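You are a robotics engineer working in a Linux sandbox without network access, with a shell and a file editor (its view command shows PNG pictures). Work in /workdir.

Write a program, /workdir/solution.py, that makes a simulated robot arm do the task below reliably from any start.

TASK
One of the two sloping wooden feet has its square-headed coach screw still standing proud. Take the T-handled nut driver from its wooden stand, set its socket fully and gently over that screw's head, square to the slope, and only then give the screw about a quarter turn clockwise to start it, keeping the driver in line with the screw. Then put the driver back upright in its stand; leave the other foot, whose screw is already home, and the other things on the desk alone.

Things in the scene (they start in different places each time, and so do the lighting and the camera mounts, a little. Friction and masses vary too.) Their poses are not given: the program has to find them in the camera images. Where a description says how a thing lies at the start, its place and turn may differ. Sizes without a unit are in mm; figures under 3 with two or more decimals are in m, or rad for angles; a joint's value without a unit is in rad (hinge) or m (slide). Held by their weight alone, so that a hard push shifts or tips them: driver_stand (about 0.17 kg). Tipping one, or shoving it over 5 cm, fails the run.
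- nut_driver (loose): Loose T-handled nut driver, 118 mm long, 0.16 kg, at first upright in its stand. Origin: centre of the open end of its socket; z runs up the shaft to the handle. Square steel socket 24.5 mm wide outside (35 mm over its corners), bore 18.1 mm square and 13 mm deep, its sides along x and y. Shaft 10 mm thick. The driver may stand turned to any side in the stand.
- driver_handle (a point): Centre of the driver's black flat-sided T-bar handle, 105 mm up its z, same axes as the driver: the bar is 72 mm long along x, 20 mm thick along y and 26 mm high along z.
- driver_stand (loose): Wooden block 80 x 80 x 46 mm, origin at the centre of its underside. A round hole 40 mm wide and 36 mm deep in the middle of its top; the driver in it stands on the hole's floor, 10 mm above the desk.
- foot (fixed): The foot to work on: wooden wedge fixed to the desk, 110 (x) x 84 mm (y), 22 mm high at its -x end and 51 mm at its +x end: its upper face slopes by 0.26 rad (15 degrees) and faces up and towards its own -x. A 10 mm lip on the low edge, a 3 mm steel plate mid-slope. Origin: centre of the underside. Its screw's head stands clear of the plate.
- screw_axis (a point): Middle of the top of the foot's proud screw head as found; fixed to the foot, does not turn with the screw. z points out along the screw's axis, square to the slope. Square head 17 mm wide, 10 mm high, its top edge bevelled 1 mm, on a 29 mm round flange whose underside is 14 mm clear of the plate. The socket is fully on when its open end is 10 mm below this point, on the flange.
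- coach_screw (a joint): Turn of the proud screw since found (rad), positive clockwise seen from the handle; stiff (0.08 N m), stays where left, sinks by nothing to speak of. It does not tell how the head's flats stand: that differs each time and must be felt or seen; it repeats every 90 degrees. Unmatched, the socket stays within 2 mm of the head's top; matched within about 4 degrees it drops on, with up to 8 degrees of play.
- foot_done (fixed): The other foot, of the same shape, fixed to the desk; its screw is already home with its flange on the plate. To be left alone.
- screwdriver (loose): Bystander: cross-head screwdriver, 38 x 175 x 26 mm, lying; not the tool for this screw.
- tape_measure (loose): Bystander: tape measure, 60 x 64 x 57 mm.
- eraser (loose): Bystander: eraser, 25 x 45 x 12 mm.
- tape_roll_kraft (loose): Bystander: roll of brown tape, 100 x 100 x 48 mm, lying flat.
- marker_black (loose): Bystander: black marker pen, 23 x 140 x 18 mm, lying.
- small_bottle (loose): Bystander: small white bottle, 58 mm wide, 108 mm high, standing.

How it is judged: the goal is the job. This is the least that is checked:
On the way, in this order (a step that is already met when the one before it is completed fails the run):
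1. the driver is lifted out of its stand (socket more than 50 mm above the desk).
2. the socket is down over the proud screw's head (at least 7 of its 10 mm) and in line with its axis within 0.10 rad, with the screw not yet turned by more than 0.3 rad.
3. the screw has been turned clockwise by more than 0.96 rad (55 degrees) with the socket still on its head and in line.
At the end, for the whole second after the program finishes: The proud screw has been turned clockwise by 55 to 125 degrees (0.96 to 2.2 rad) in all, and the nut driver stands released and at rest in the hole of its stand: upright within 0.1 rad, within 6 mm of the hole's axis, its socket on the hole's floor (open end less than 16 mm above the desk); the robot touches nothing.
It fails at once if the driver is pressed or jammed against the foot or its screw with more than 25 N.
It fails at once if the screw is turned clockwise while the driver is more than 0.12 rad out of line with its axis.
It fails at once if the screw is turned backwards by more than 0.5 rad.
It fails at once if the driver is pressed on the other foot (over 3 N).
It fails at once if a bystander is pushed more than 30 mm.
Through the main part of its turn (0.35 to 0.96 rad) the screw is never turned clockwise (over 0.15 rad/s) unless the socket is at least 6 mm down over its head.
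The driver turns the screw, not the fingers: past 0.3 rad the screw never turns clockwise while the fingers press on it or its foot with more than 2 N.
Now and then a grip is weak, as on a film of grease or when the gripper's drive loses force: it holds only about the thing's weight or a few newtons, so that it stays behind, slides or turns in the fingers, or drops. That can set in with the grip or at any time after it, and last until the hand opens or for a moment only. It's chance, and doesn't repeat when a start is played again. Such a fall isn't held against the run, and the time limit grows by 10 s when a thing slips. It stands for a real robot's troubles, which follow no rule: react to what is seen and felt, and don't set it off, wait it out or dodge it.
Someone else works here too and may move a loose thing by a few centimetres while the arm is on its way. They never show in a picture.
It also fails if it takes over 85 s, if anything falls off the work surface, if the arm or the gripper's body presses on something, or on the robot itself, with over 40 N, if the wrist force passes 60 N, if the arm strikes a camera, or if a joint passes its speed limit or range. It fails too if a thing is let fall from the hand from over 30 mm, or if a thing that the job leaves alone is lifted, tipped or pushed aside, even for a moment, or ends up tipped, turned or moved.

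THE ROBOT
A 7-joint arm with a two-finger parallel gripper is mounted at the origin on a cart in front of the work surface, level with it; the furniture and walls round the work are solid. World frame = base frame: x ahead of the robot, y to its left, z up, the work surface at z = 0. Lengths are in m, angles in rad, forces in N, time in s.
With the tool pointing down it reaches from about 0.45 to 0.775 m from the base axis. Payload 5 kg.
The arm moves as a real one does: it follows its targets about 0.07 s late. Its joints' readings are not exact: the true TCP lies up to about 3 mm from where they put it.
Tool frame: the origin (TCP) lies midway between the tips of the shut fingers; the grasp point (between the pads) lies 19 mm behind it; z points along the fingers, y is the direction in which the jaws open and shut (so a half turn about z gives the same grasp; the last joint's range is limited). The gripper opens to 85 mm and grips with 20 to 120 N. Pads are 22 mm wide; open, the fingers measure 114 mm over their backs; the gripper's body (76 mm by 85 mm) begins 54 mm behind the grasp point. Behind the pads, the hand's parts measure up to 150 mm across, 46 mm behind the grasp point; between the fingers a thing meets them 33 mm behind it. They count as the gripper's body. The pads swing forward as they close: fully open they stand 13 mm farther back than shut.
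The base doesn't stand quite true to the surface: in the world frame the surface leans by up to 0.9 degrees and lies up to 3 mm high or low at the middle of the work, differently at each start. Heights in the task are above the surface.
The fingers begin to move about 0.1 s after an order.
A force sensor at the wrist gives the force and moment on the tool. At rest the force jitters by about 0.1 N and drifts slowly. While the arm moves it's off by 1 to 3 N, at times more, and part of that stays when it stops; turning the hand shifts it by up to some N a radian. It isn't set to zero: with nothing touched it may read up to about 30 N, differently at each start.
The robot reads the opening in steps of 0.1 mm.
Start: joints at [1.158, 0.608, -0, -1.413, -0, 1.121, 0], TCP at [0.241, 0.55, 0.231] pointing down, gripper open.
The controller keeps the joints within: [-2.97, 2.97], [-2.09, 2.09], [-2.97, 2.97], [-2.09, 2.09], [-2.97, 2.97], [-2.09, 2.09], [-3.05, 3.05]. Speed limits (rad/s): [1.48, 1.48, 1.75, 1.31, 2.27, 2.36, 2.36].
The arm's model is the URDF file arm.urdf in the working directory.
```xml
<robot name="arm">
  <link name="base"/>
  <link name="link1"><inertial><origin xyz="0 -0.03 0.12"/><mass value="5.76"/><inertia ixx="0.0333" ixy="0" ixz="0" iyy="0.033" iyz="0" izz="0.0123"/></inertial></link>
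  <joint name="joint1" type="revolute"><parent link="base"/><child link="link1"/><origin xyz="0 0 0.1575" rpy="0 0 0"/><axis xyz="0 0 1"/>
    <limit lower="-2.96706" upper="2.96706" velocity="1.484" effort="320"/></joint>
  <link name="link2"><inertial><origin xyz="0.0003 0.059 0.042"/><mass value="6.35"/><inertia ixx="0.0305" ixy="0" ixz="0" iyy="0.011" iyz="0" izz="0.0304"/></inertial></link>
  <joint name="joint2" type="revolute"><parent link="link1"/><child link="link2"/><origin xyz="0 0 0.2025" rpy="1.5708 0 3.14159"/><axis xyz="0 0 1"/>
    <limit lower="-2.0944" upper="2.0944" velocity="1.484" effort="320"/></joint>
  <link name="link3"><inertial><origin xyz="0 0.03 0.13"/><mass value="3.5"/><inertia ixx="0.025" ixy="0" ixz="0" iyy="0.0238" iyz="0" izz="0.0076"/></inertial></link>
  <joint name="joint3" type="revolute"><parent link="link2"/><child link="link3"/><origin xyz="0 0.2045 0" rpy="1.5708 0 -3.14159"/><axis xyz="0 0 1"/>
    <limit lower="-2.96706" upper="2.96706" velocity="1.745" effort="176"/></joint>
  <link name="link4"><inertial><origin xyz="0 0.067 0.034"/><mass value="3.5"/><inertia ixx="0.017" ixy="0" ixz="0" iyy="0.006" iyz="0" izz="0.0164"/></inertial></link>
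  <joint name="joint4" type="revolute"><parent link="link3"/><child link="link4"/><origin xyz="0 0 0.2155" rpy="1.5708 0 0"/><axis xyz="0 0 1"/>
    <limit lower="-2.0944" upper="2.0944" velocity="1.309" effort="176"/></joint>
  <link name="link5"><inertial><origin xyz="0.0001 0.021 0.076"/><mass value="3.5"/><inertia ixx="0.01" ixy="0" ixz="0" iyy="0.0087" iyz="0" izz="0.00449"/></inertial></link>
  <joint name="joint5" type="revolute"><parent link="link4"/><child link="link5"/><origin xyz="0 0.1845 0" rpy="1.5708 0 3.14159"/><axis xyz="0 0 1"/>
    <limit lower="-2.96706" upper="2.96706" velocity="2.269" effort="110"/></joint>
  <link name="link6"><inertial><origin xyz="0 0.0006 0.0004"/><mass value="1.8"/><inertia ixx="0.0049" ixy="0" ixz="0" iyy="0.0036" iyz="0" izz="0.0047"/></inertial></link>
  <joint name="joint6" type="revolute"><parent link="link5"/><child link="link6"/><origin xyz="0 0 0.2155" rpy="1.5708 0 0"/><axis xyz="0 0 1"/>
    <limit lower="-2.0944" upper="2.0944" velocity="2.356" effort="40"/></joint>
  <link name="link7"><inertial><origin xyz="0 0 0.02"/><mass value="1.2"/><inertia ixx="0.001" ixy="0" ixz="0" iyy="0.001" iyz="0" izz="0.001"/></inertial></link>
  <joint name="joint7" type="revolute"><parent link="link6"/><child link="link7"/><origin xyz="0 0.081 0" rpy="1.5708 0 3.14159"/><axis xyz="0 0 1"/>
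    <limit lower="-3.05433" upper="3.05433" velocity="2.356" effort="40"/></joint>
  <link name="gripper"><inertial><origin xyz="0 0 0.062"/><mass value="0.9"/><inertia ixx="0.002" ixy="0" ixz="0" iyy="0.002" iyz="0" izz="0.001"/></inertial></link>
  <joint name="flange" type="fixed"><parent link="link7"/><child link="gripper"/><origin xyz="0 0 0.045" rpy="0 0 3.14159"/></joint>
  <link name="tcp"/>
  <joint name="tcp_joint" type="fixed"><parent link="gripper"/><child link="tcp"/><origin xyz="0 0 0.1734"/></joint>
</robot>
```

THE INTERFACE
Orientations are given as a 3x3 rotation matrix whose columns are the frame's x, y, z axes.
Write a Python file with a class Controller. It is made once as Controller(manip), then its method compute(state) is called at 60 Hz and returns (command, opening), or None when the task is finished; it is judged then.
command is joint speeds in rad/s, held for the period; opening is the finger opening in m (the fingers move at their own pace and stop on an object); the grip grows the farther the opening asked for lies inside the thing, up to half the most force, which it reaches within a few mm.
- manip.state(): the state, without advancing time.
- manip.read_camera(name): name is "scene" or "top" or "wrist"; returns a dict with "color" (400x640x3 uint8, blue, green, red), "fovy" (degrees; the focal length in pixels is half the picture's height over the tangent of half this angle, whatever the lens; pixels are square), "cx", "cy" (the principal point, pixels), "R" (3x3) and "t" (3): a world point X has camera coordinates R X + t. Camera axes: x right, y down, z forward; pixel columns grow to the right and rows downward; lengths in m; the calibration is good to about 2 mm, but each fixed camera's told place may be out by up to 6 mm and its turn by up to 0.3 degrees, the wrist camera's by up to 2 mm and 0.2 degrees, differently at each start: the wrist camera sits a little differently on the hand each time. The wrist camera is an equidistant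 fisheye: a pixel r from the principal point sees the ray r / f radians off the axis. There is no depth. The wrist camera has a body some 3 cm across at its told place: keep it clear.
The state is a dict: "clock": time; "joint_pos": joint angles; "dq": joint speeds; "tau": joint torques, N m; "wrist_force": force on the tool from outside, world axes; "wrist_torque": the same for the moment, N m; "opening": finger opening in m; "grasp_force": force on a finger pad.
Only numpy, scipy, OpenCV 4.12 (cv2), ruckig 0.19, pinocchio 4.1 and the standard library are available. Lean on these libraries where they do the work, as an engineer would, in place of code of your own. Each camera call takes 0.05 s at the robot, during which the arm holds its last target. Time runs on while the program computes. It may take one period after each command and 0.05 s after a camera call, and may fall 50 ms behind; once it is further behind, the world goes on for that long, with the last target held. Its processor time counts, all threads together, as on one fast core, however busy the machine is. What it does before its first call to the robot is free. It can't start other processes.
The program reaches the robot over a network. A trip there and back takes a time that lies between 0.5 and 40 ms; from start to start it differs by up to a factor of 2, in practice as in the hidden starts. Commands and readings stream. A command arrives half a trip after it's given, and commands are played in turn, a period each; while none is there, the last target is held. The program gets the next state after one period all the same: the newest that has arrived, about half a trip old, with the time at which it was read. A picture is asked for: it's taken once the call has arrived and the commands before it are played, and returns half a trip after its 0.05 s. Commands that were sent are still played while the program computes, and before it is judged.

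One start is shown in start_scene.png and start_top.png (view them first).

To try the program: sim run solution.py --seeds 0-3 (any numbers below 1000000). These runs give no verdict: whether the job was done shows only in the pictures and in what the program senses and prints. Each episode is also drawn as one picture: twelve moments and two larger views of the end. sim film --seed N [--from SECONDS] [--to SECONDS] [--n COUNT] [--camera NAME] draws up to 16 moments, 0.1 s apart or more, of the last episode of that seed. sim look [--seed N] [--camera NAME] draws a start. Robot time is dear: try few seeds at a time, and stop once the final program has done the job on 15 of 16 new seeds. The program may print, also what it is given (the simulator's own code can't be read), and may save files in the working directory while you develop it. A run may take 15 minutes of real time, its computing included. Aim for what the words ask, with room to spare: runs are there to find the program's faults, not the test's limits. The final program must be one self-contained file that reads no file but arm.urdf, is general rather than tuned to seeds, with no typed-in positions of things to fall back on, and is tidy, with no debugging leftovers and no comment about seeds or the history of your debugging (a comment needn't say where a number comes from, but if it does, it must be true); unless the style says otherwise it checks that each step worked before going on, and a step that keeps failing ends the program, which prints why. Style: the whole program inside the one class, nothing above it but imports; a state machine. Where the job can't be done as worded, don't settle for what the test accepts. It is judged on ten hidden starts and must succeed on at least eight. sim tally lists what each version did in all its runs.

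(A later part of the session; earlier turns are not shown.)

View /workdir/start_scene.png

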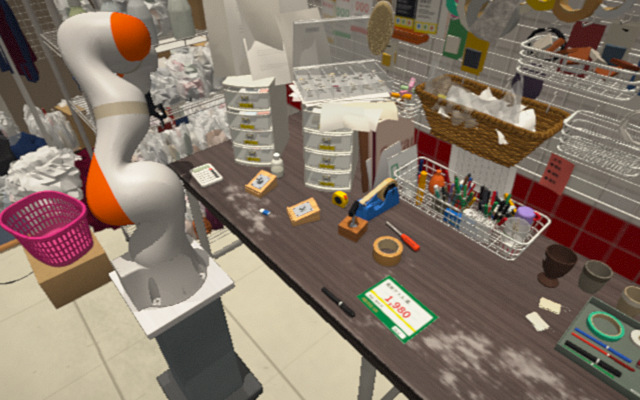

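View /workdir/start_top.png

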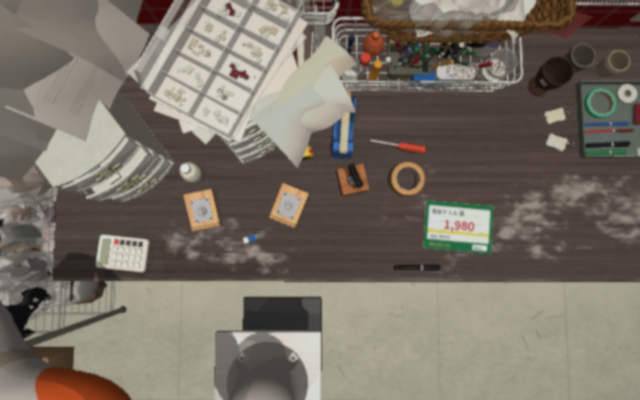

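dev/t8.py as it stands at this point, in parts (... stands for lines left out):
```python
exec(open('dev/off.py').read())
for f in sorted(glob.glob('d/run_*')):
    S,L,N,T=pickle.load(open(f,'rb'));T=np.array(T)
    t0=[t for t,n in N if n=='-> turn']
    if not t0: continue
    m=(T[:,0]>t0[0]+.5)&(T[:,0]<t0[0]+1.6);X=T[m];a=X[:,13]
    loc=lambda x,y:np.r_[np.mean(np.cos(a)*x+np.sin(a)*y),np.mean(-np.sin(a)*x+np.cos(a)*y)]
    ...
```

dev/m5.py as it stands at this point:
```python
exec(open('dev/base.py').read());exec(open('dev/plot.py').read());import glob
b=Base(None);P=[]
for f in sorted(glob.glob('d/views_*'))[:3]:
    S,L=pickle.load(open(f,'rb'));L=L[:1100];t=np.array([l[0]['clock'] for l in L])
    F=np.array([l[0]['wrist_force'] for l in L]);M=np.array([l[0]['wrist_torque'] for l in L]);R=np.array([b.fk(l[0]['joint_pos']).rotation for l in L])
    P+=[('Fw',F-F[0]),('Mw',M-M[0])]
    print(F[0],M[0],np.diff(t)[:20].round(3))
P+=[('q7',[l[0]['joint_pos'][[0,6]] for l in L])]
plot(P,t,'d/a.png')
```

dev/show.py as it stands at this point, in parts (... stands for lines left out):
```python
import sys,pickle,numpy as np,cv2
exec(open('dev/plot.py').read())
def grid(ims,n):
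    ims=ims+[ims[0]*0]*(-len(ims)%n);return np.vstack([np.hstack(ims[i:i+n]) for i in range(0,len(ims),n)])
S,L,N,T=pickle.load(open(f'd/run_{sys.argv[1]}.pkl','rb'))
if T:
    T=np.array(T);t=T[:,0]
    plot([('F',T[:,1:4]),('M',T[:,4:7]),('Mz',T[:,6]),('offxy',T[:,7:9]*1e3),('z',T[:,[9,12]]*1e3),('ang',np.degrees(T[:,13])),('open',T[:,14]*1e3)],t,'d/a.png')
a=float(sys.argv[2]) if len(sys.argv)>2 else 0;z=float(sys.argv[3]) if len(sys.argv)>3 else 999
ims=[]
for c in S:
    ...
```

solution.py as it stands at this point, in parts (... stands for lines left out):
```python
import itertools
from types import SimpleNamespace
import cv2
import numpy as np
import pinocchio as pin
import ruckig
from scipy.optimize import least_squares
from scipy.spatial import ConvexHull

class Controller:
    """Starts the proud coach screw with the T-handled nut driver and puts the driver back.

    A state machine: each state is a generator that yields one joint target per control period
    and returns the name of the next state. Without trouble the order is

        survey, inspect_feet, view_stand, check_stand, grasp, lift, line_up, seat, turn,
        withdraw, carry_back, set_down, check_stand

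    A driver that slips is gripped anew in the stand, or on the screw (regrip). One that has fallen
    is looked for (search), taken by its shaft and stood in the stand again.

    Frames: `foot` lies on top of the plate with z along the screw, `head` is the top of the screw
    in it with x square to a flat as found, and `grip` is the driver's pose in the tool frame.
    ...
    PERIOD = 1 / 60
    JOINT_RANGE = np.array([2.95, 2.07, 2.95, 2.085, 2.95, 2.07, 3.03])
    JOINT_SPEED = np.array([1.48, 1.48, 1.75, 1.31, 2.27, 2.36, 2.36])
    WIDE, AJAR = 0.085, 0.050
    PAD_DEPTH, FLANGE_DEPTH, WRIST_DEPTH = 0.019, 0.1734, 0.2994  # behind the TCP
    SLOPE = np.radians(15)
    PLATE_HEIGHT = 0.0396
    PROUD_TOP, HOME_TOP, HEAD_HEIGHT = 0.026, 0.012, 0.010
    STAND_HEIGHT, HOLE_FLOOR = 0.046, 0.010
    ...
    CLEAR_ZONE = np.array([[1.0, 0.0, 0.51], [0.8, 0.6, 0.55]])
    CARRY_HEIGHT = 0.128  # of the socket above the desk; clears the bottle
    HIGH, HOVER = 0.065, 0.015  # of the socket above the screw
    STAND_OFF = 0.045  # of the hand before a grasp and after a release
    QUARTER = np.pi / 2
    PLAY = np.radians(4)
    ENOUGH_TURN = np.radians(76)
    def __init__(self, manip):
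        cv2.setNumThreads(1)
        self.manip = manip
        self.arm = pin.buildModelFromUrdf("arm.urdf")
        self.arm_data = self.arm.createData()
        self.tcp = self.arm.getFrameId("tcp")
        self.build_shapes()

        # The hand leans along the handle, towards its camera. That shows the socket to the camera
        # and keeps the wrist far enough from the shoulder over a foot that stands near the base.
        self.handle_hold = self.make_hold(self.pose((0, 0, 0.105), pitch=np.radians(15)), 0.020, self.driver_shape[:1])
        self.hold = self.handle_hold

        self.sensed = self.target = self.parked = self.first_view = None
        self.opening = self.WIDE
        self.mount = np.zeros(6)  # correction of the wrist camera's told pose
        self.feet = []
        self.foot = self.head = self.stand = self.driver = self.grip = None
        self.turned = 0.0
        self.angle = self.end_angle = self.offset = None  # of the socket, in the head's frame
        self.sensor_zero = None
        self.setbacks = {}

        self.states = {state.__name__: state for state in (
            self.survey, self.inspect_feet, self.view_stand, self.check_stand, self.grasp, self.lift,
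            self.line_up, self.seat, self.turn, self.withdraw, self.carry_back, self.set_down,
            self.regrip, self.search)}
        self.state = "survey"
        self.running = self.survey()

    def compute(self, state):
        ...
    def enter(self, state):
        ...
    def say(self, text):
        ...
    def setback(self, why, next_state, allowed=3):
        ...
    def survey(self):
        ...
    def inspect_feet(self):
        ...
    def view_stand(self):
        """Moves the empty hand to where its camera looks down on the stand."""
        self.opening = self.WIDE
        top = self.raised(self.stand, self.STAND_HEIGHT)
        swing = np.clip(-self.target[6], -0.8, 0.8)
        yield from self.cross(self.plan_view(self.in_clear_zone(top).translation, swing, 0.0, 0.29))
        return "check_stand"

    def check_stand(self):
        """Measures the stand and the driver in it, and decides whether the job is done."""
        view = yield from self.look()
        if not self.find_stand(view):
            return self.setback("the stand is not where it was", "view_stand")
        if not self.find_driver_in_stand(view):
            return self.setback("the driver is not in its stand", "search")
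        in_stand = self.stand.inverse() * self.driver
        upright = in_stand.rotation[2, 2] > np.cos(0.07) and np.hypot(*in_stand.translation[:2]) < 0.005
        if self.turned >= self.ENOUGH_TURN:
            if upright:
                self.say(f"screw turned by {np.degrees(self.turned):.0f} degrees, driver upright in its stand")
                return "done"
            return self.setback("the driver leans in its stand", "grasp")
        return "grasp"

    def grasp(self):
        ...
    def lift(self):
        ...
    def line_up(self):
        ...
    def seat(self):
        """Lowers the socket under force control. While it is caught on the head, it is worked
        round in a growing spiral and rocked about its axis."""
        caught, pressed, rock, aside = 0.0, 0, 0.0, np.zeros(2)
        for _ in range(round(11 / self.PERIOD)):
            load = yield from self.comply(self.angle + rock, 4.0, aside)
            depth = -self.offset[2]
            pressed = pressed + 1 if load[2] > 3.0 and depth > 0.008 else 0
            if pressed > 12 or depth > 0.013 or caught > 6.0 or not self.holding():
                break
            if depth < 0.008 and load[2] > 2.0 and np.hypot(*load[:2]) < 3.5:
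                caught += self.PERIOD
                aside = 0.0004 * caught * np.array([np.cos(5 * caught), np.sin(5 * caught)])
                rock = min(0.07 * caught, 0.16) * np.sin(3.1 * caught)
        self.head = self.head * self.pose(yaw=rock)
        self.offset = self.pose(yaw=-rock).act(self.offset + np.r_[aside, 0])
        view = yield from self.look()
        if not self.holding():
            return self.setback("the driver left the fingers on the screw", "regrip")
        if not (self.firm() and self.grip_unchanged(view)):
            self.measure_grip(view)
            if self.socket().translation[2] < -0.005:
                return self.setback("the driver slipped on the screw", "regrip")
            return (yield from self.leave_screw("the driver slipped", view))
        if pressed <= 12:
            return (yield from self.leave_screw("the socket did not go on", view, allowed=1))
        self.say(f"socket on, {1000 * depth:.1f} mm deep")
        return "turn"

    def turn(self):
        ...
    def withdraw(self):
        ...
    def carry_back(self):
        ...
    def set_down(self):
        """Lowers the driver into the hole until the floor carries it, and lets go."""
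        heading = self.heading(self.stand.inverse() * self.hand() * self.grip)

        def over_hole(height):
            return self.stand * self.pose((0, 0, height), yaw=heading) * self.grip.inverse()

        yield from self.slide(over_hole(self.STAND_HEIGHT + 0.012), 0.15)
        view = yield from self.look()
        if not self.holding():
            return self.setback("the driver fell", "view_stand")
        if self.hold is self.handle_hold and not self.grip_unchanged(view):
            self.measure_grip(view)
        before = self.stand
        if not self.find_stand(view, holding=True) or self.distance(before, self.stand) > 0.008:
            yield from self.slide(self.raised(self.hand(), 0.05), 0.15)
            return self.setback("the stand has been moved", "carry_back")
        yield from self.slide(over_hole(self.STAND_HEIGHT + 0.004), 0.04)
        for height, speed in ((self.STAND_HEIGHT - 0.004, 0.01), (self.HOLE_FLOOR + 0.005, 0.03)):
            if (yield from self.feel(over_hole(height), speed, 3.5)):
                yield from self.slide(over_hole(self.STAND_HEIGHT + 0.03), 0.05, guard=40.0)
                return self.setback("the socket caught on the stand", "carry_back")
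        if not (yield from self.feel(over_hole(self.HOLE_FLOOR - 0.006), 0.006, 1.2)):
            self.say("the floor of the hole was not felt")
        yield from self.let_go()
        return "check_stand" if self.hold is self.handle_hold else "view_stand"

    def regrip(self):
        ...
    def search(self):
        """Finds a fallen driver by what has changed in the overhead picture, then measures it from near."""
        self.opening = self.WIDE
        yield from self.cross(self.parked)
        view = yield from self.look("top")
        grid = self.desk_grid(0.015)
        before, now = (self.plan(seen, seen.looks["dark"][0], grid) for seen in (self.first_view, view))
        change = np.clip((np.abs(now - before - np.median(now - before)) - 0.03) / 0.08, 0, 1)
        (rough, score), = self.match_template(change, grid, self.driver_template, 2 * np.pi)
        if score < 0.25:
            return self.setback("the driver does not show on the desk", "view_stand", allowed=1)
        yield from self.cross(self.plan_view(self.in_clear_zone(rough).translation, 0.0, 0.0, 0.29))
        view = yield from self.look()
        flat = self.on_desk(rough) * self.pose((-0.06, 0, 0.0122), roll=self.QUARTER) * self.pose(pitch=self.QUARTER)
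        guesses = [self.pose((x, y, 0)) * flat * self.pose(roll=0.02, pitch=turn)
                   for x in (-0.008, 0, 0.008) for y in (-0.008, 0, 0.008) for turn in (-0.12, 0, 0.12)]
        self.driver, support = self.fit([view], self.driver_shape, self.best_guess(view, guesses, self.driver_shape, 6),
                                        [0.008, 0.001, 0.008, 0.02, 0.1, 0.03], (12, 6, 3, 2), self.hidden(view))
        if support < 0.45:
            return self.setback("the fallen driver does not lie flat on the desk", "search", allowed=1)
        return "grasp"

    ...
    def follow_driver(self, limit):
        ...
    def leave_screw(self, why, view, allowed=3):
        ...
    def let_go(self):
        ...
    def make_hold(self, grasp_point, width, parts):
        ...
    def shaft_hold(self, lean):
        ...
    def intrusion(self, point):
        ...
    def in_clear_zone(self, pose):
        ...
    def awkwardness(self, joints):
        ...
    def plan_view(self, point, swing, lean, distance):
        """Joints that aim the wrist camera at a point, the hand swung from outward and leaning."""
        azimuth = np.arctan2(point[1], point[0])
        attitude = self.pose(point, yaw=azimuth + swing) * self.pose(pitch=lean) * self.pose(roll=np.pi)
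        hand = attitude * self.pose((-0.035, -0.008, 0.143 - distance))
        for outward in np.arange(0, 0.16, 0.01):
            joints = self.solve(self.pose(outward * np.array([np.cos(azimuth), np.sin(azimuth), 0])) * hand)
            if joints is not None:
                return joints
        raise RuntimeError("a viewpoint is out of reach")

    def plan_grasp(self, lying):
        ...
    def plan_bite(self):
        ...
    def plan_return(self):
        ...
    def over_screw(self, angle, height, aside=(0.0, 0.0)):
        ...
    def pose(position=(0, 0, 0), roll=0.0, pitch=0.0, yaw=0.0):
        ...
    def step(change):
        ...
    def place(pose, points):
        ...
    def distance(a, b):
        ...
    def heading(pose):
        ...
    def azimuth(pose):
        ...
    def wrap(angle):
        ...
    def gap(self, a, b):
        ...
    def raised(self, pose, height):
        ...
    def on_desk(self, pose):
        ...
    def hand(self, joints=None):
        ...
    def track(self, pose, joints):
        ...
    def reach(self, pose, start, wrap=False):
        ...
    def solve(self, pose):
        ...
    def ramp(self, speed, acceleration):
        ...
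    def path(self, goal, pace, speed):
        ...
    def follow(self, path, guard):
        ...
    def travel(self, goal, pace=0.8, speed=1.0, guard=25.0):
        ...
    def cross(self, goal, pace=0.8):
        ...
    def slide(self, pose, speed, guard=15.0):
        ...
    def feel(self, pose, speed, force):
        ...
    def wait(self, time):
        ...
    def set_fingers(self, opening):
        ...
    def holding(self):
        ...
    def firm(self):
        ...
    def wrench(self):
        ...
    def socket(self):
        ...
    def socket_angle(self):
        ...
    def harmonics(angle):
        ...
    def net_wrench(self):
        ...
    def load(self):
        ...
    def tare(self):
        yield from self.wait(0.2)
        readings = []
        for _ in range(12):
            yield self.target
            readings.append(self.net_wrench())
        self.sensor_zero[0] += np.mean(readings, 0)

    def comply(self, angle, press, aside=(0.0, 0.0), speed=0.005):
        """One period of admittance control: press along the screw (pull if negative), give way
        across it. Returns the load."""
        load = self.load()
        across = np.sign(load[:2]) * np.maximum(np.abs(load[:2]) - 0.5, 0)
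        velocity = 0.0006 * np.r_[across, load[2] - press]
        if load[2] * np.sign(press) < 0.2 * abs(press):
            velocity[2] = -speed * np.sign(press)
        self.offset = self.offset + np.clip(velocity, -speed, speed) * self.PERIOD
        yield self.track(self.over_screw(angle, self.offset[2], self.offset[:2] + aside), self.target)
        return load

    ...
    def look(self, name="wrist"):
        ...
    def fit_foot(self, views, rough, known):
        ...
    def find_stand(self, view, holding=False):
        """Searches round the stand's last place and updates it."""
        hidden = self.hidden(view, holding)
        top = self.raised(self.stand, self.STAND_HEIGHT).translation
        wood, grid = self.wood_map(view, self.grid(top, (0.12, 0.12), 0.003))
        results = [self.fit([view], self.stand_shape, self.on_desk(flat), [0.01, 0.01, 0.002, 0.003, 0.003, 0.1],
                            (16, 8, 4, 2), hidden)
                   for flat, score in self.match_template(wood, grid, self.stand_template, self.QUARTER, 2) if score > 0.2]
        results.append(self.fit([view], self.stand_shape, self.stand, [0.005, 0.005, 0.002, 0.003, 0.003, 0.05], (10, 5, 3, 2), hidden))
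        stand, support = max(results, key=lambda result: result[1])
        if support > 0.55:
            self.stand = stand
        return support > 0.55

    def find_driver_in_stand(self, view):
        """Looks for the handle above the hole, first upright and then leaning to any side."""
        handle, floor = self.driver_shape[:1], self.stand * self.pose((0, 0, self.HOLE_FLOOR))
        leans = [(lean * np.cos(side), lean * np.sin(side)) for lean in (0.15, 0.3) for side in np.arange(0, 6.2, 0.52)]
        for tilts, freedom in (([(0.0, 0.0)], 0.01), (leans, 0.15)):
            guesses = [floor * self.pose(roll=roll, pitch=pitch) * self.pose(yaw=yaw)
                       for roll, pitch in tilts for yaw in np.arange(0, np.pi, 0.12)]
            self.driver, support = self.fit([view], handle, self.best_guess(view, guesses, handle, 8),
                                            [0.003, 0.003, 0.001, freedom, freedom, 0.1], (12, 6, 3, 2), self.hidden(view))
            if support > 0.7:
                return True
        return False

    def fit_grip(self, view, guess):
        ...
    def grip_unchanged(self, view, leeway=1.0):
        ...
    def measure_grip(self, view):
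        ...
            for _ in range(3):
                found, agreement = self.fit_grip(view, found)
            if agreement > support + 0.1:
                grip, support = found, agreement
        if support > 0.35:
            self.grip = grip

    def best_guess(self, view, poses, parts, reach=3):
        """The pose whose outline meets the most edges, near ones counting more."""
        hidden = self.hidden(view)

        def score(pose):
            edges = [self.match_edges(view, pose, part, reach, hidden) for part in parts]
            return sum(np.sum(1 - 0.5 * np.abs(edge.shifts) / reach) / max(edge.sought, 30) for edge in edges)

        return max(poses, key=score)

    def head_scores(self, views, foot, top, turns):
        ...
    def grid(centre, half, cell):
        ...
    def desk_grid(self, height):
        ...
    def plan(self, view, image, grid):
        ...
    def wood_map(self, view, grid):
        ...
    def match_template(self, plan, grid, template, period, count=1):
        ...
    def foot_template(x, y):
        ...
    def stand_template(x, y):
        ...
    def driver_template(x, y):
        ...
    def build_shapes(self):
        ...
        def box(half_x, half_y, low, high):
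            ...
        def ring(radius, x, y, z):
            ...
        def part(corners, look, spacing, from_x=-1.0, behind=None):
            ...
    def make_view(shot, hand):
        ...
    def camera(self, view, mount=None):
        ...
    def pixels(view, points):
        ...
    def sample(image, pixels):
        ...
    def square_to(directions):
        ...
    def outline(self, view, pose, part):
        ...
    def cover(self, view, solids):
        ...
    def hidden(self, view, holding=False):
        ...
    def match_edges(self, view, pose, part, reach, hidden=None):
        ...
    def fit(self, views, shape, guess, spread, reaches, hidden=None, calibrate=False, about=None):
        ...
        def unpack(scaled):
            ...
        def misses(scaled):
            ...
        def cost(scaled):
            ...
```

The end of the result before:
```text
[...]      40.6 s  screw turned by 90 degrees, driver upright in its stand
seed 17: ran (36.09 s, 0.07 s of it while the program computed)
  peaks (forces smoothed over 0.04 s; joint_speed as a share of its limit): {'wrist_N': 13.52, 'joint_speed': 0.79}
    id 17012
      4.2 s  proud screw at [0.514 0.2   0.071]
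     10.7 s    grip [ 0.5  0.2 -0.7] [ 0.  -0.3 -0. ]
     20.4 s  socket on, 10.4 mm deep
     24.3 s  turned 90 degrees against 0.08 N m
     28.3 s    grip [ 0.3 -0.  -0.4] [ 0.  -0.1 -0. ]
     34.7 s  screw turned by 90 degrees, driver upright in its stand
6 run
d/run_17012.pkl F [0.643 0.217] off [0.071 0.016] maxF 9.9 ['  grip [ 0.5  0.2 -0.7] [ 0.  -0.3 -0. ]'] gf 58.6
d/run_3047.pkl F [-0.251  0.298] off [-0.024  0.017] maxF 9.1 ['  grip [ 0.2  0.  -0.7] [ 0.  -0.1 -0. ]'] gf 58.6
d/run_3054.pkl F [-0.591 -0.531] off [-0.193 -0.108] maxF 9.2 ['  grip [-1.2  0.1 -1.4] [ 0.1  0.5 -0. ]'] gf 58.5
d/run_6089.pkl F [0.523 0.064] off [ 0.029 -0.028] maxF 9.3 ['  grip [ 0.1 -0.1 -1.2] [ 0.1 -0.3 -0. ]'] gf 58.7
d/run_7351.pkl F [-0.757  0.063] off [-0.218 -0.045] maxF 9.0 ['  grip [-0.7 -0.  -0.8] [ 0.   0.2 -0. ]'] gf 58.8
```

```bash
cd /workdir; cat > dev/f.py <<'E'
exec(open('dev/off.py').read());exec(open('dev/plot.py').read())
S,L,N,T=pickle.load(open(f'd/run_{sys.argv[1]}.pkl','rb'));a,z=(float(x) for x in (sys.argv[2:4] or (0,999)));L=[l for l in L if a<=l[0]['clock']<=z];k=C(None)
t=np.array([l[0]['clock'] for l in L]);F=np.array([l[0]['wrist_force'] for l in L])
plot([('F',F-F[0]),('z',[k.hand(l[0]['joint_pos']).translation[2] for l in L]),('open',[l[0]['opening'] for l in L]),('gf',[l[0]['grasp_force'] for l in L])],t,'d/a.png',marks=[(t,n[3:]) for t,n in N if n[:2]=='->'])
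E
python dev/f.py 3054
cat > dev/t9.py <<'E'
exec(open('dev/off.py').read())
S,L,N,T=pickle.load(open(f'd/run_8337.pkl','rb'));k,v=restore(S[-1]);print(k.stand.translation,v.hand.translation)
top=k.raised(k.stand,.046).translation;w,g=k.wood_map(v,k.grid(top,(.12,.12),.003));r=k.match_template(w,g,k.stand_template,k.QUARTER,2);print([(p.translation,s) for p,s in r])
cv2.imwrite('d/b.png',np.hstack([over(k,v,[(k.stand,k.stand_shape)],(0,0,640,400),1,k.hidden(v)),cv2.cvtColor(cv2.resize((w*255).astype('u1'),(400,400)),8)]))
E
python dev/t9.py
```

View /workdir/d/a.png

View /workdir/d/b.png

```text
[0.58  0.238 0.   ] [0.481 0.231 0.193]
[(array([0.583, 0.232, 0.046]), 0.5339927077293396), (array([0.568, 0.337, 0.046]), 0.04873442277312279)]
```

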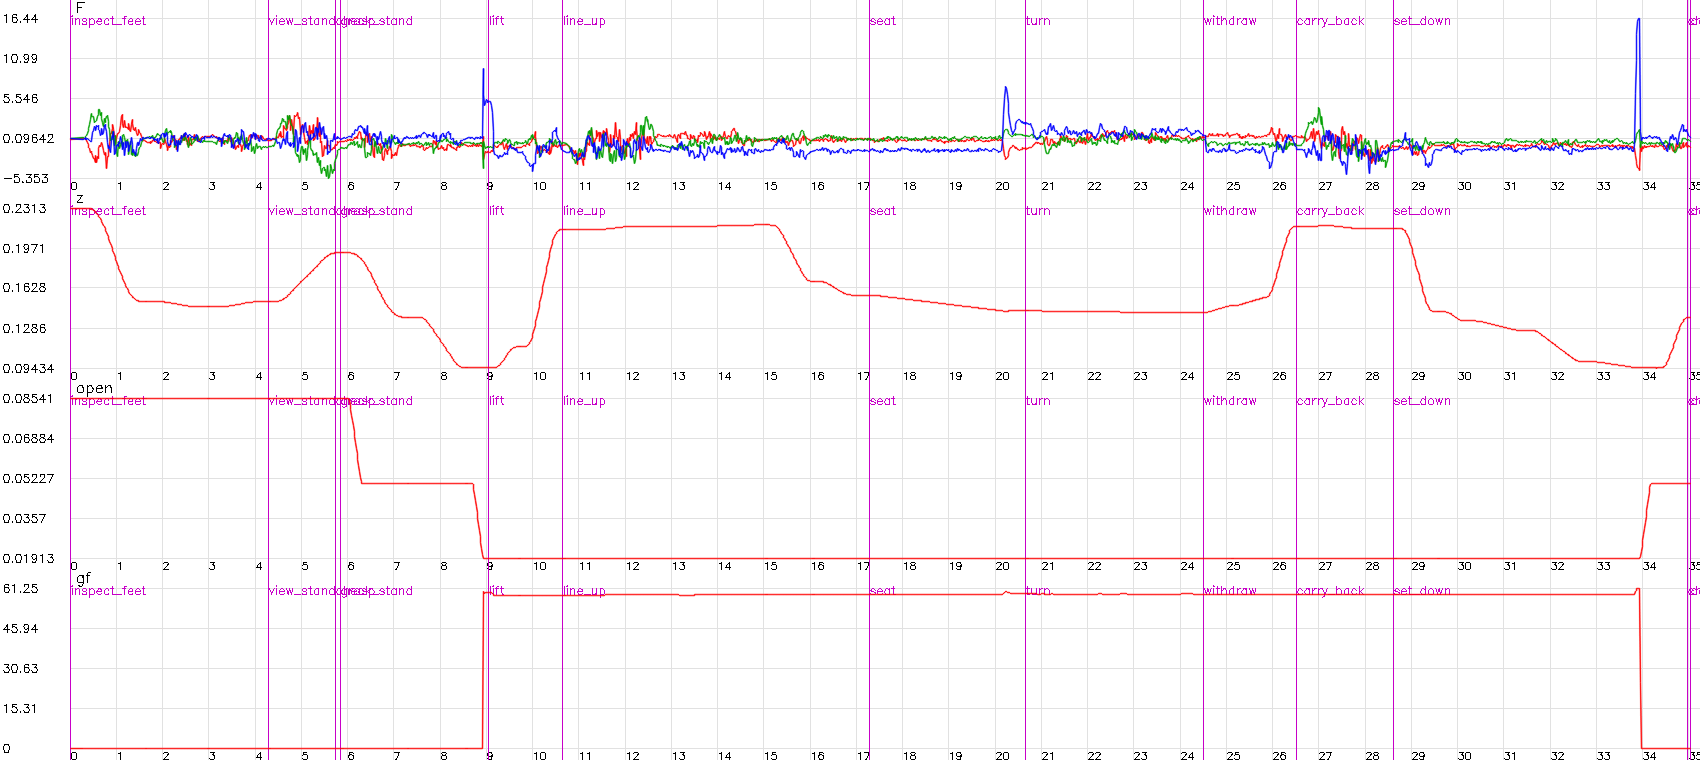

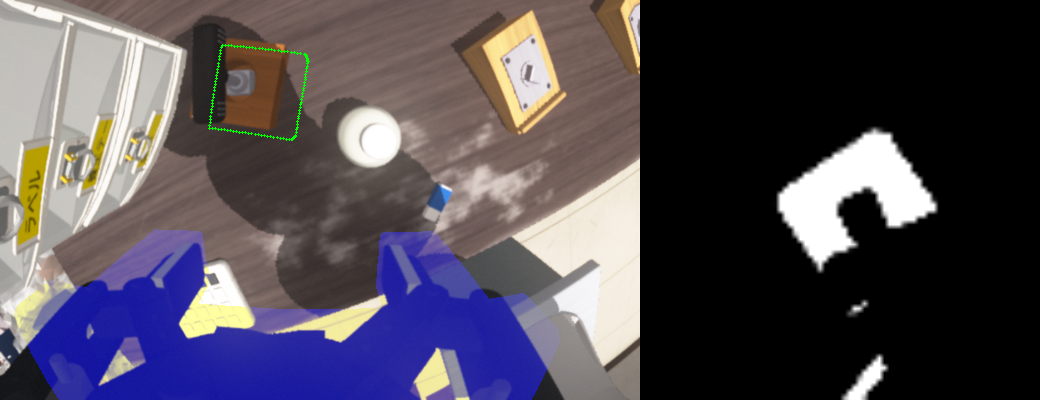

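```bash
cd /workdir; python - <<'E'
s=open('solution.py').read()
a=s.index("        results = [self.fit([view], self.stand_shape");b=s.index("    def find_driver_in_stand(")
s=s[:a]+'''        guesses = [self.stand]
        for flat, score in self.match_template(wood, grid, self.stand_template, self.QUARTER, count=2):
            if score > 0.15:
                nearby = [self.on_desk(self.pose((x, y, 0)) * flat * self.pose(yaw=yaw)) for yaw in (-0.2, 0, 0.2)
                          for x, y in itertools.product(np.arange(-0.03, 0.031, 0.01), repeat=2)]
                guesses.append(self.best_guess(view, nearby, self.stand_shape, 8, holding))
        stand, support = max((self.fit([view], self.stand_shape, guess, [0.01, 0.01, 0.002, 0.003, 0.003, 0.1],
                                       (12, 6, 3, 2), hidden) for guess in guesses), key=lambda result: result[1])
        self._support=support
        if support > 0.45:
            self.stand = stand
        return support > 0.45

'''+s[b:]
s=s.replace('''parts, reach=3):
        """The pose whose outline meets the most edges, near ones counting more."""
        hidden = self.hidden(view)''','''parts, reach=3, holding=False):
        """The pose whose outline meets the most edges, near ones counting more."""
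        hidden = self.hidden(view, holding)''')
s=s.replace("hand = attitude * self.pose((-0.035, -0.008, 0.143 - distance))","hand = self.in_clear_zone(attitude * self.pose((-0.035, -0.008, 0.143 - distance)))")
s=s.replace('''        swing = np.clip(-self.target[6], -0.8, 0.8)
        yield from self.cross(self.plan_view(self.in_clear_zone(top).translation, swing, 0.0, 0.29))''','''        swing = -0.4 if self.target[6] < 0 else 0.4  # a second try sees it from the other side
        swing = swing if self.distance(self.hand(), top) < 0.19 else -swing
        yield from self.cross(self.plan_view(top.translation, swing, 0.0, 0.29))''')
s=s.replace('''        swing = -0.4 if self.target[6] < 0 else 0.4  # a second try sees it from the other side
        swing = swing if self.distance(self.hand(), top) < 0.19 else -swing
''','''        swing = np.copysign(0.3, self.target[6])  # reverses the last joint, so a second try sees something new
''')
s=s.replace("self.in_clear_zone(rough).translation, 0.0","rough.translation, 0.0")
s=s.replace("0.006), 0.006, 1.2)","0.006), 0.0035, 1.0)").replace("speed=0.005):","speed=0.0035):").replace("round(11 / self.PERIOD)","round(13 / self.PERIOD)")
open('solution.py','w').write(s)
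E
cat > dev/t10.py <<'E'
exec(open('dev/off.py').read());import time
rng=np.random.default_rng(1)
for f in sorted(glob.glob('d/run_*'))+sorted(glob.glob('d/old/run_*')):
    S,L,N,T=pickle.load(open(f,'rb'));row=[]
    for c in S:
        if c['state'] not in('check_stand','find_driver','carry_back','set_down'):continue
        k,v=restore(c);h=c['state'] in('carry_back','set_down');s0=k.stand
        t0=time.time();k.find_stand(v,h);dt=time.time()-t0;ref=k.stand;sup=k._support;e=[]
        for _ in range(3):
            a=rng.uniform(0,6.3);k.stand=k.pose((.045*np.cos(a),.045*np.sin(a),0))*s0*k.pose(yaw=rng.uniform(-.5,.5));k.find_stand(v,h);e.append(k.distance(k.stand,ref)*1e3)
        k.stand=k.pose((-.02,-.2*np.sign(s0.translation[1]-.01)*.6,0))*s0;ok=k.find_stand(v,h)
        row.append(f"{sup:.2f}/{max(e):.1f}/{'*' if k.distance(k.stand,ref)<.003 else round(k._support,2)}")
        if not h:
            k.stand=ref;row.append(str(k.find_driver_in_stand(v))[0])
    print(f,*row,round(dt,2))
E
python dev/t10.py
```

```text
d/run_17012.pkl 0.87/0.8/* T 0.97/0.6/* 0.98/0.6/* 0.91/0.0/* T 0.17
d/run_3047.pkl 0.83/0.9/* T 0.95/0.2/* 0.97/0.0/0.37 0.91/0.1/0.19 T 0.1
d/run_3054.pkl 0.85/0.7/* T 0.97/0.0/0.23 0.99/0.1/* 0.93/0.1/* T 0.13
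d/run_6089.pkl 0.85/0.8/0.45 T 0.97/0.0/0.29 0.97/0.0/0.3 0.95/0.0/0.27 T 0.1
d/run_7351.pkl 0.92/0.6/* T 0.99/0.1/* 0.99/0.0/* 0.93/0.0/* T 0.1
d/run_8337.pkl 0.75/0.1/* T 0.74/0.1/* T 0.71/0.1/* T 0.73/0.0/* T 0.12
d/old/run_10103.pkl 0.87/0.0/* T 1.00/0.0/* 1.00/0.0/* 0.91/0.0/* T 0.22
d/old/run_15070.pkl 0.87/0.7/* T 0.98/0.3/* 0.95/0.1/* 0.91/0.0/* T 0.18
d/old/run_1984.pkl 0.89/0.4/* T 0.98/0.1/* 0.99/0.1/* 0.91/0.1/* T 0.13
d/old/run_223.pkl 0.87/0.0/* T 0.91/0.2/* 0.92/0.2/* 0.87/0.4/* T 0.19
d/old/run_3047.pkl 0.83/0.9/* T 0.98/0.1/* 0.97/0.1/* 0.93/0.1/* T 0.31
d/old/run_3113.pkl 0.85/0.6/* T 0.99/0.1/* 0.98/0.0/* 0.91/0.0/* T 0.14
d/old/run_3607.pkl 0.90/1.4/* T 1.00/0.0/* 1.00/0.0/* 0.95/0.0/* T 0.2
d/old/run_4273.pkl 0.96/0.5/* T 1.00/0.2/* 1.00/0.1/* 0.95/0.1/* T 0.2
d/old/run_496.pkl 0.90/0.0/* T 0.98/0.1/* 0.98/0.0/* 0.92/0.1/* T 0.32
d/old/run_5120.pkl 0.93/0.7/0.4 T 1.00/0.1/* 1.00/0.0/* 0.95/0.0/* T 0.3
d/old/run_6089.pkl 0.91/0.9/0.3 T 1.00/0.0/* 1.00/0.0/0.48 0.93/0.0/0.63 T 0.17
d/old/run_6768.pkl 0.91/0.6/* T 0.98/0.2/* 0.99/0.1/* 0.95/0.2/* T 0.11
d/old/run_6853.pkl 0.85/0.0/* T 1.00/0.0/* 1.00/0.0/0.56 0.93/0.0/0.7 T 0.18
```

```bash
cd /workdir; python - <<'E'
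s=open('solution.py').read()
s=s.replace("        self._support=support\n        if support > 0.45:\n            self.stand = stand\n        return support > 0.45","        if support > 0.58:\n            self.stand = stand\n        return support > 0.58")
open('solution.py','w').write(s)
E
cat > dev/fault.py <<'E'
exec(open('/workdir/dev/rec.py').read())
Rec=Controller
class Controller(Rec):
    t0=None;spent=False
    def enter(s,st):
        if s.t0 is not None and st!=WHEN and s.state==WHEN and not s.fired: s.t0=None
        super().enter(st)
        if st==WHEN and s.t0 is None:
            s.t0=s.sensed['clock'];s.fired=False
            if AIM: s.foot=s.foot*s.pose((AIM[0],AIM[1],0));s.head=s.head*s.pose(yaw=AIM[2]);s.fired=True
    def compute(s,st):
        r=super().compute(st)
        if r is None or s.t0 is None or AIM or s.spent: return r
        t=st['clock']-s.t0
        if t>DELAY:
            if not s.fired: s.fired=True;s.say('FAULT')
            if t>DELAY+LAST or r[1]>0.03: s.spent=True;return r
            return r[0],OPEN
        return r
E
mk(){ echo "WHEN,DELAY,LAST,OPEN,AIM=$2" > dev/f_$1.py; cat dev/fault.py >> dev/f_$1.py; }
mk aim "'seat',0,0,0,(.0013,-.0009,.10)"; mk turn "'turn',1.2,99,.0199,None"; mk stay "'lift',0,99,.021,None"; mk drop "'line_up',0.9,.3,.024,None"
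rm d/run_*; (sim run dev/f_aim.py --seeds 14; sim run dev/f_turn.py --seeds 4; sim run dev/f_stay.py --seeds 7;  sim run dev/f_drop.py --seeds 9) > d/o.txt; grep -v 'printed' d/o.txt
```

```text
seed 14: ran (9.56 s, 0.14 s of it while the program computed)
  peaks (forces smoothed over 0.04 s; joint_speed as a share of its limit): {'wrist_N': 41.97, 'joint_speed': 0.78}
    id 8337
      0.0 s  -> inspect_feet
      5.7 s  proud screw at [ 0.502 -0.301  0.067]
      5.7 s  -> view_stand
      7.2 s  -> check_stand
      7.3 s  -> grasp
      9.5 s  giving up: the hand ran into something
      9.5 s  -> failed
seed 14 drawn, picture: /workdir/pics/film_42_14.png
1 run
seed 4: ran (27.52 s, 0.15 s of it while the program computed)
  peaks (forces smoothed over 0.04 s; joint_speed as a share of its limit): {'wrist_N': 5.21, 'joint_speed': 0.79}
    id 15070
      0.0 s  -> inspect_feet
      4.2 s  proud screw at [0.522 0.225 0.068]
      4.2 s  -> view_stand
      5.6 s  -> check_stand
      5.7 s  -> grasp
      9.7 s  -> lift
     11.3 s    grip [ 0.4 -0.1 -0.6] [ 0.1 -0.2 -0. ]
     11.3 s  -> line_up
     17.7 s  -> seat
     21.7 s  socket on, 10.3 mm deep
     21.7 s  -> turn
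     22.9 s  FAULT
     23.7 s  turned 33 degrees against 0.09 N m
     23.7 s  the driver slipped on the screw
     23.7 s  -> regrip
     24.9 s  the new grip on the screw did not take
     24.9 s  -> regrip
     26.2 s  giving up: the new grip on the screw did not take
     26.2 s  -> failed
seed 4 drawn, picture: /workdir/pics/film_43_4.png
1 run
seed 7: ran (46.49 s, 0.47 s of it while the program computed)
  peaks (forces smoothed over 0.04 s; joint_speed as a share of its limit): {'wrist_N': 4.87, 'joint_speed': 0.79}
    id 3607
      0.0 s  -> inspect_feet
      4.6 s  proud screw at [ 0.512 -0.041  0.068]
      4.6 s  -> view_stand
      6.0 s  -> check_stand
      6.0 s  -> grasp
     10.2 s  -> lift
     10.3 s  FAULT
     14.8 s  the driver slipped as it was lifted
     14.8 s  -> check_stand
     14.8 s  -> grasp
     17.0 s  -> lift
     18.5 s    grip [-1.1 -0.2 -0.7] [-0.   0.6 -0. ]
     18.5 s  -> line_up
     26.0 s  -> seat
     30.0 s  socket on, 10.2 mm deep
     30.0 s  -> turn
     33.9 s  turned 90 degrees against 0.10 N m
     33.9 s  -> withdraw
     35.8 s  -> carry_back
     38.3 s    grip [-1.  -0.2 -0.5] [-0.   0.6 -0. ]
     38.3 s  -> set_down
     44.9 s  -> check_stand
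     45.0 s  screw turned by 90 degrees, driver upright in its stand
     45.0 s  -> done
seed 7 drawn, picture: /workdir/pics/film_44_7.png
1 run
seed 9: ran (25.52 s, 0.46 s of it while the program computed)
  peaks (forces smoothed over 0.04 s; joint_speed as a share of its limit): {'wrist_N': 5.77, 'joint_speed': 0.79}
    id 6768
      0.0 s  -> inspect_feet
      4.7 s  proud screw at [ 0.467 -0.046  0.066]
      4.7 s  -> view_stand
      6.0 s  -> check_stand
      6.1 s  -> grasp
      9.7 s  -> lift
     11.3 s    grip [ 0.6  0.1 -0.8] [ 0.1 -0.5 -0. ]
     11.3 s  -> line_up
     12.2 s  FAULT
     16.4 s  the driver fell
     16.4 s  -> search
     20.4 s  the fallen driver does not lie flat on the desk
     20.4 s  -> search
     24.1 s  giving up: the fallen driver does not lie flat on the desk
     24.1 s  -> failed
seed 9 drawn, picture: /workdir/pics/film_45_9.png
1 run
```

View /workdir/pics/film_42_14.png

View /workdir/pics/film_45_9.png

```bash
cd /workdir; python dev/show.py 15070 19; cp d/b.png d/c.png; cp d/a.png d/e.png; cat > dev/t11.py <<'E'
exec(open('dev/off.py').read())
S,L,N,T=pickle.load(open(f'd/run_8337.pkl','rb'));k=C(None)
for l in L[-150::8]+L[-1:]:
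    H=k.hand(l[0]['joint_pos']);print(round(l[0]['clock'],2),H.translation,H.rotation[:,2],np.degrees(k.heading(H)).round(),l[0]['joint_pos'],l[0]['wrist_force']-L[0][0]['wrist_force'],l[0]['opening'])
S,L,N,T=pickle.load(open(f'd/run_15070.pkl','rb'))
for l in L[-220::8]: print(round(l[0]['clock'],2),l[0]['opening'],round(l[0]['grasp_force'],1),end=' | ')
E
python dev/t11.py
```

View /workdir/d/c.png

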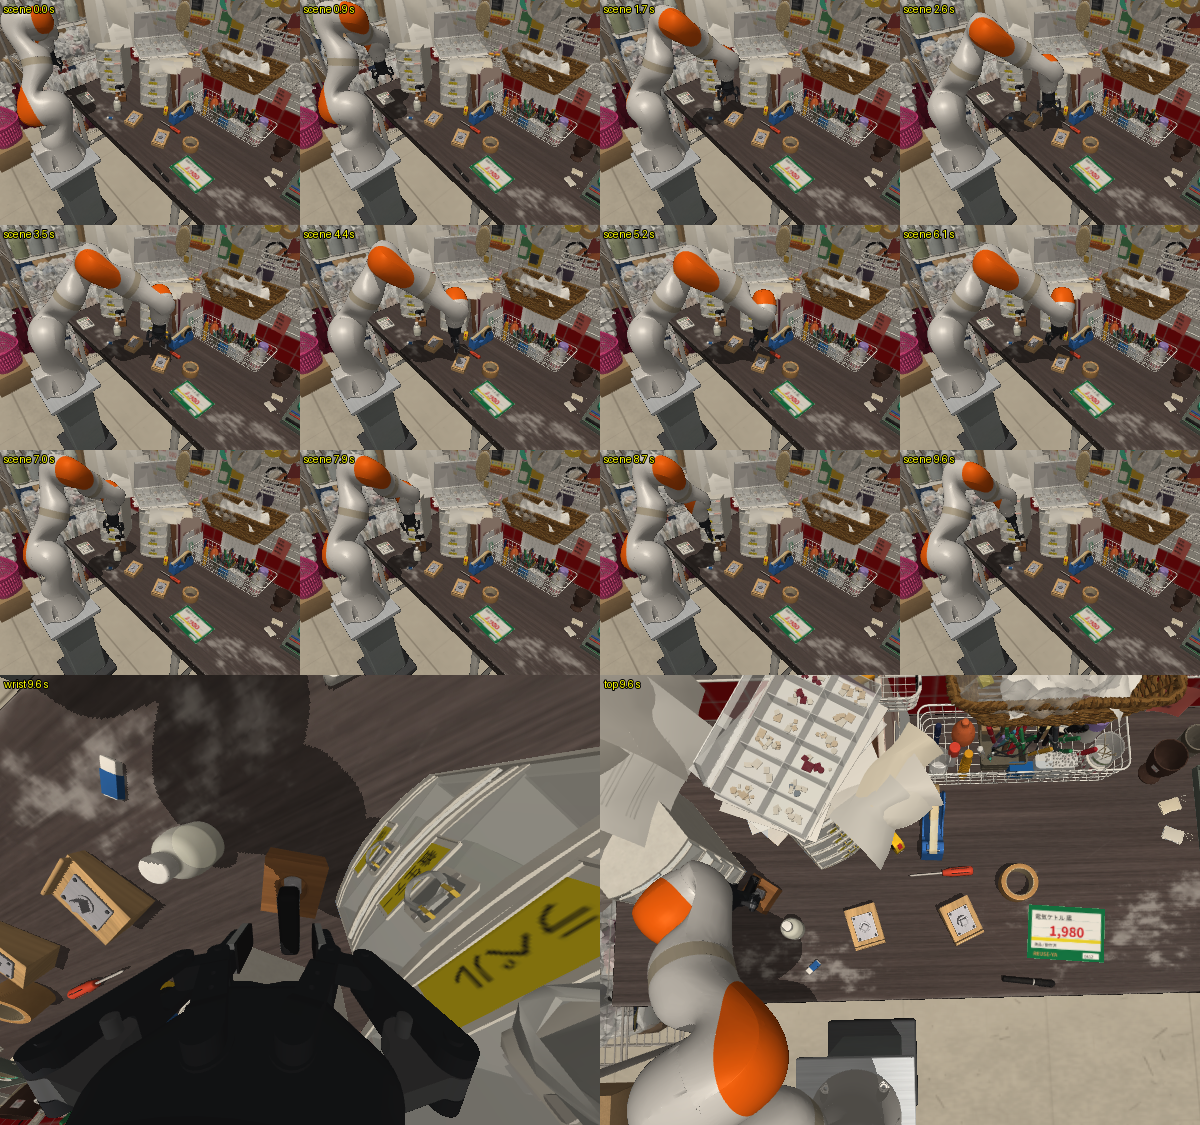

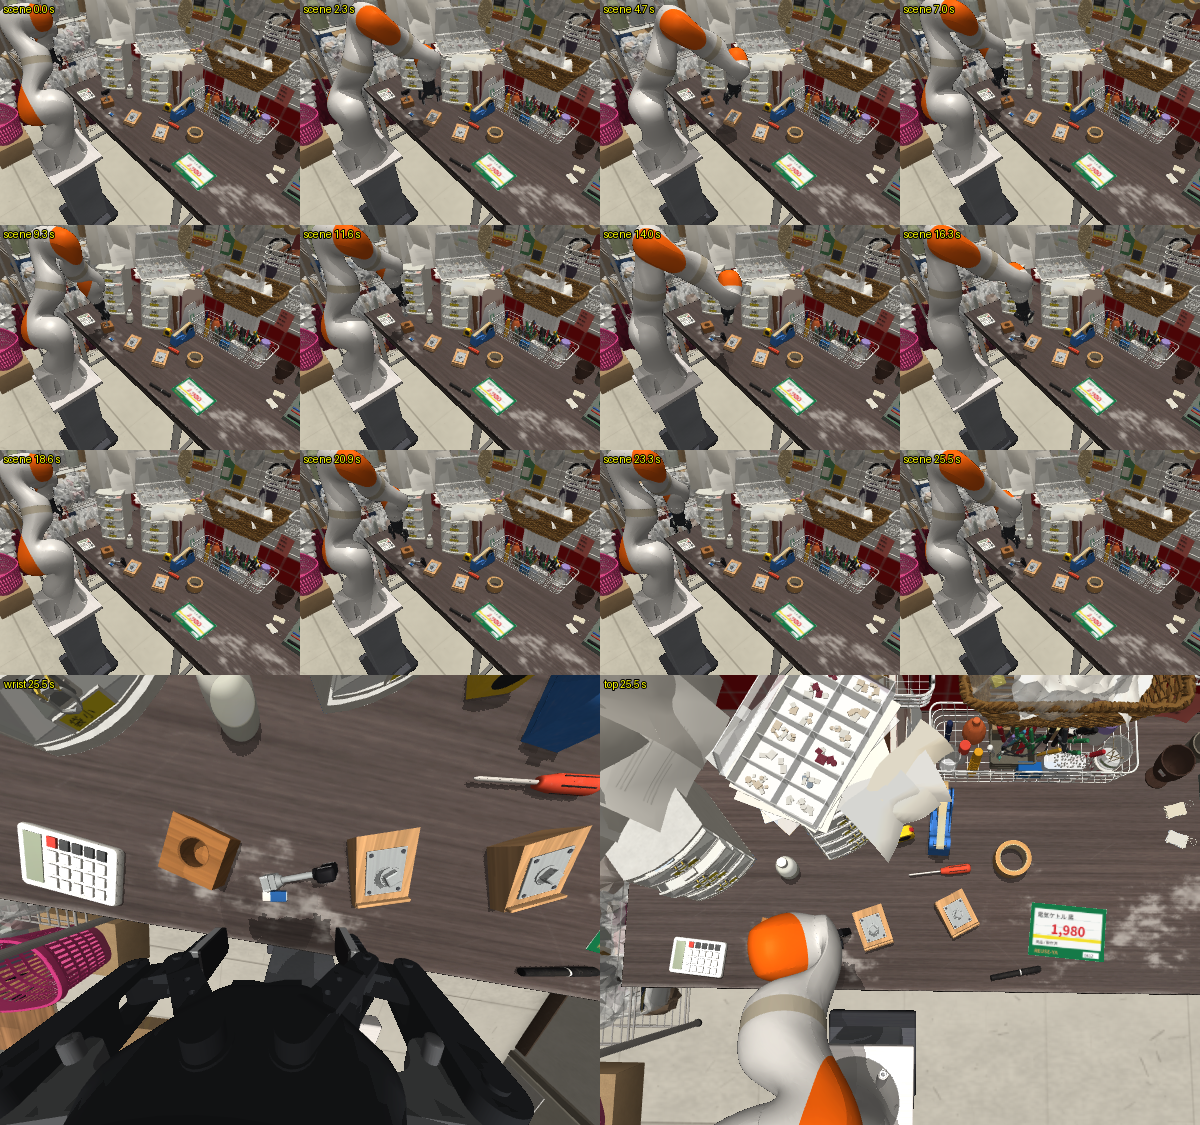

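```text
6.92 [0.511 0.156 0.188] [-0.013  0.016 -1.   ] 26.0 [ 0.285  0.531  0.    -1.666  0.023  0.953 -0.177] [ 0.573  2.57  -1.137] 0.08501900000000001
7.06 [0.51  0.193 0.192] [-0.004  0.004 -1.   ] 36.0 [ 0.358  0.545  0.    -1.633  0.006  0.966 -0.27 ] [-0.454  2.877  0.021] 0.08501900000000001
7.19 [0.51  0.206 0.193] [-0.     0.001 -1.   ] 39.0 [ 0.384  0.551  0.    -1.619  0.     0.972 -0.302] [0.082 1.243 0.021] 0.08501900000000001
7.44 [0.51  0.207 0.193] [-0. -0. -1.] 40.0 [ 0.385  0.551  0.    -1.619 -0.     0.972 -0.305] [ 0.053 -0.024 -0.162] 0.08501900000000001
7.58 [0.51  0.207 0.193] [ 0.001 -0.001 -1.   ] 40.0 [ 0.385  0.551 -0.    -1.619 -0.001  0.971 -0.31 ] [0.037 0.123 0.029] 0.07938600000000001
7.71 [0.51  0.207 0.191] [ 0.008 -0.008 -1.   ] 43.0 [ 0.391  0.551 -0.    -1.624 -0.013  0.962 -0.359] [ 0.901 -0.565 -0.43 ] 0.061046
7.84 [0.51  0.208 0.187] [ 0.025 -0.024 -0.999] 52.0 [ 0.405  0.551 -0.    -1.636 -0.04   0.941 -0.475] [-0.506  0.892 -0.016] 0.050042
7.97 [0.51  0.21  0.181] [ 0.054 -0.047 -0.997] 65.0 [ 0.426  0.552 -0.    -1.656 -0.082  0.906 -0.659] [0.833 0.766 0.526] 0.050042
8.11 [0.51  0.212 0.173] [ 0.09  -0.071 -0.993] 82.0 [ 0.449  0.554  0.    -1.681 -0.136  0.86  -0.892] [0.309 0.356 0.216] 0.050042
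8.24 [0.51  0.214 0.166] [ 0.129 -0.089 -0.988] 99.0 [ 0.471  0.555  0.    -1.709 -0.192  0.812 -1.135] [0.53  1.3   0.069] 0.050042
8.38 [0.51  0.215 0.158] [ 0.167 -0.102 -0.981] 117.0 [ 0.491  0.558  0.    -1.737 -0.247  0.761 -1.381] [0.392 0.074 0.442] 0.050042
8.51 [0.51  0.217 0.15 ] [ 0.202 -0.108 -0.973] 133.0 [ 0.506  0.56   0.    -1.765 -0.299  0.712 -1.611] [ 0.557 -0.099 -0.487] 0.050042
8.64 [0.51  0.219 0.145] [ 0.226 -0.109 -0.968] 146.0 [ 0.517  0.562  0.    -1.786 -0.337  0.675 -1.782] [-0.359 -0.226 -0.945] 0.050042
8.78 [0.51  0.22  0.142] [ 0.24  -0.109 -0.965] 153.0 [ 0.522  0.564  0.    -1.799 -0.36   0.652 -1.883] [ 0.188 -0.238 -0.192] 0.050042
8.91 [0.51 0.22 0.14] [ 0.245 -0.108 -0.964] 156.0 [ 0.524  0.564  0.    -1.803 -0.367  0.645 -1.917] [ 0.139 -0.084 -0.277] 0.050042
9.04 [0.511 0.22  0.14 ] [ 0.245 -0.108 -0.964] 156.0 [ 0.524  0.566  0.    -1.8   -0.367  0.646 -1.92 ] [-1.127 -0.256 -0.296] 0.050042
9.18 [0.522 0.225 0.14 ] [ 0.245 -0.109 -0.963] 156.0 [ 0.521  0.587  0.    -1.762 -0.36   0.662 -1.931] [-1.498 -0.647  0.508] 0.050042
9.31 [0.549 0.237 0.141] [ 0.246 -0.109 -0.963] 156.0 [ 0.516  0.638  0.    -1.668 -0.343  0.7   -1.959] [-0.931  1.081  0.013] 0.050042
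9.44 [0.577 0.249 0.14 ] [ 0.246 -0.109 -0.963] 156.0 [ 0.51   0.692 -0.    -1.568 -0.323  0.742 -1.99 ] [ 2.661  0.74  -0.613] 0.050042
9.53 [0.587 0.253 0.14 ] [ 0.244 -0.109 -0.964] 156.0 [ 0.507  0.712 -0.    -1.531 -0.316  0.759 -2.001] [-44.664 -37.673  13.731] 0.050042
22.47 0.019257000000000003 59.1 | 22.6 0.019257000000000003 59.1 | 22.73 0.019257000000000003 59.1 | 22.87 0.019257000000000003 59.1 | 23.0 0.019257000000000003 59.1 | 23.13 0.019912000000000003 5.9 | 23.27 0.019912000000000003 5.9 | 23.4 0.019912000000000003 5.8 | 23.53 0.019912000000000003 5.9 | 23.67 0.019912000000000003 5.9 | 23.8 0.019912000000000003 5.9 | 23.93 0.038252 0.0 | 24.07 0.050042 0.1 | 24.2 0.050042 0.1 | 24.33 0.050042 0.1 | 24.47 0.050042 0.1 | 24.6 0.048601000000000005 0.1 | 24.73 0.029213000000000003 0.1 | 24.87 0.019257000000000003 60.7 | 25.05 0.019257000000000003 60.7 | 25.18 0.030130000000000004 0.0 | 25.32 0.04925600000000001 0.2 | 25.45 0.050042 0.1 | 25.58 0.050042 0.1 | 25.72 0.050042 0.1 | 25.85 0.044147000000000006 0.1 | 25.98 0.024235000000000003 0.1 | 26.12 0.019257000000000003 60.5 |
```

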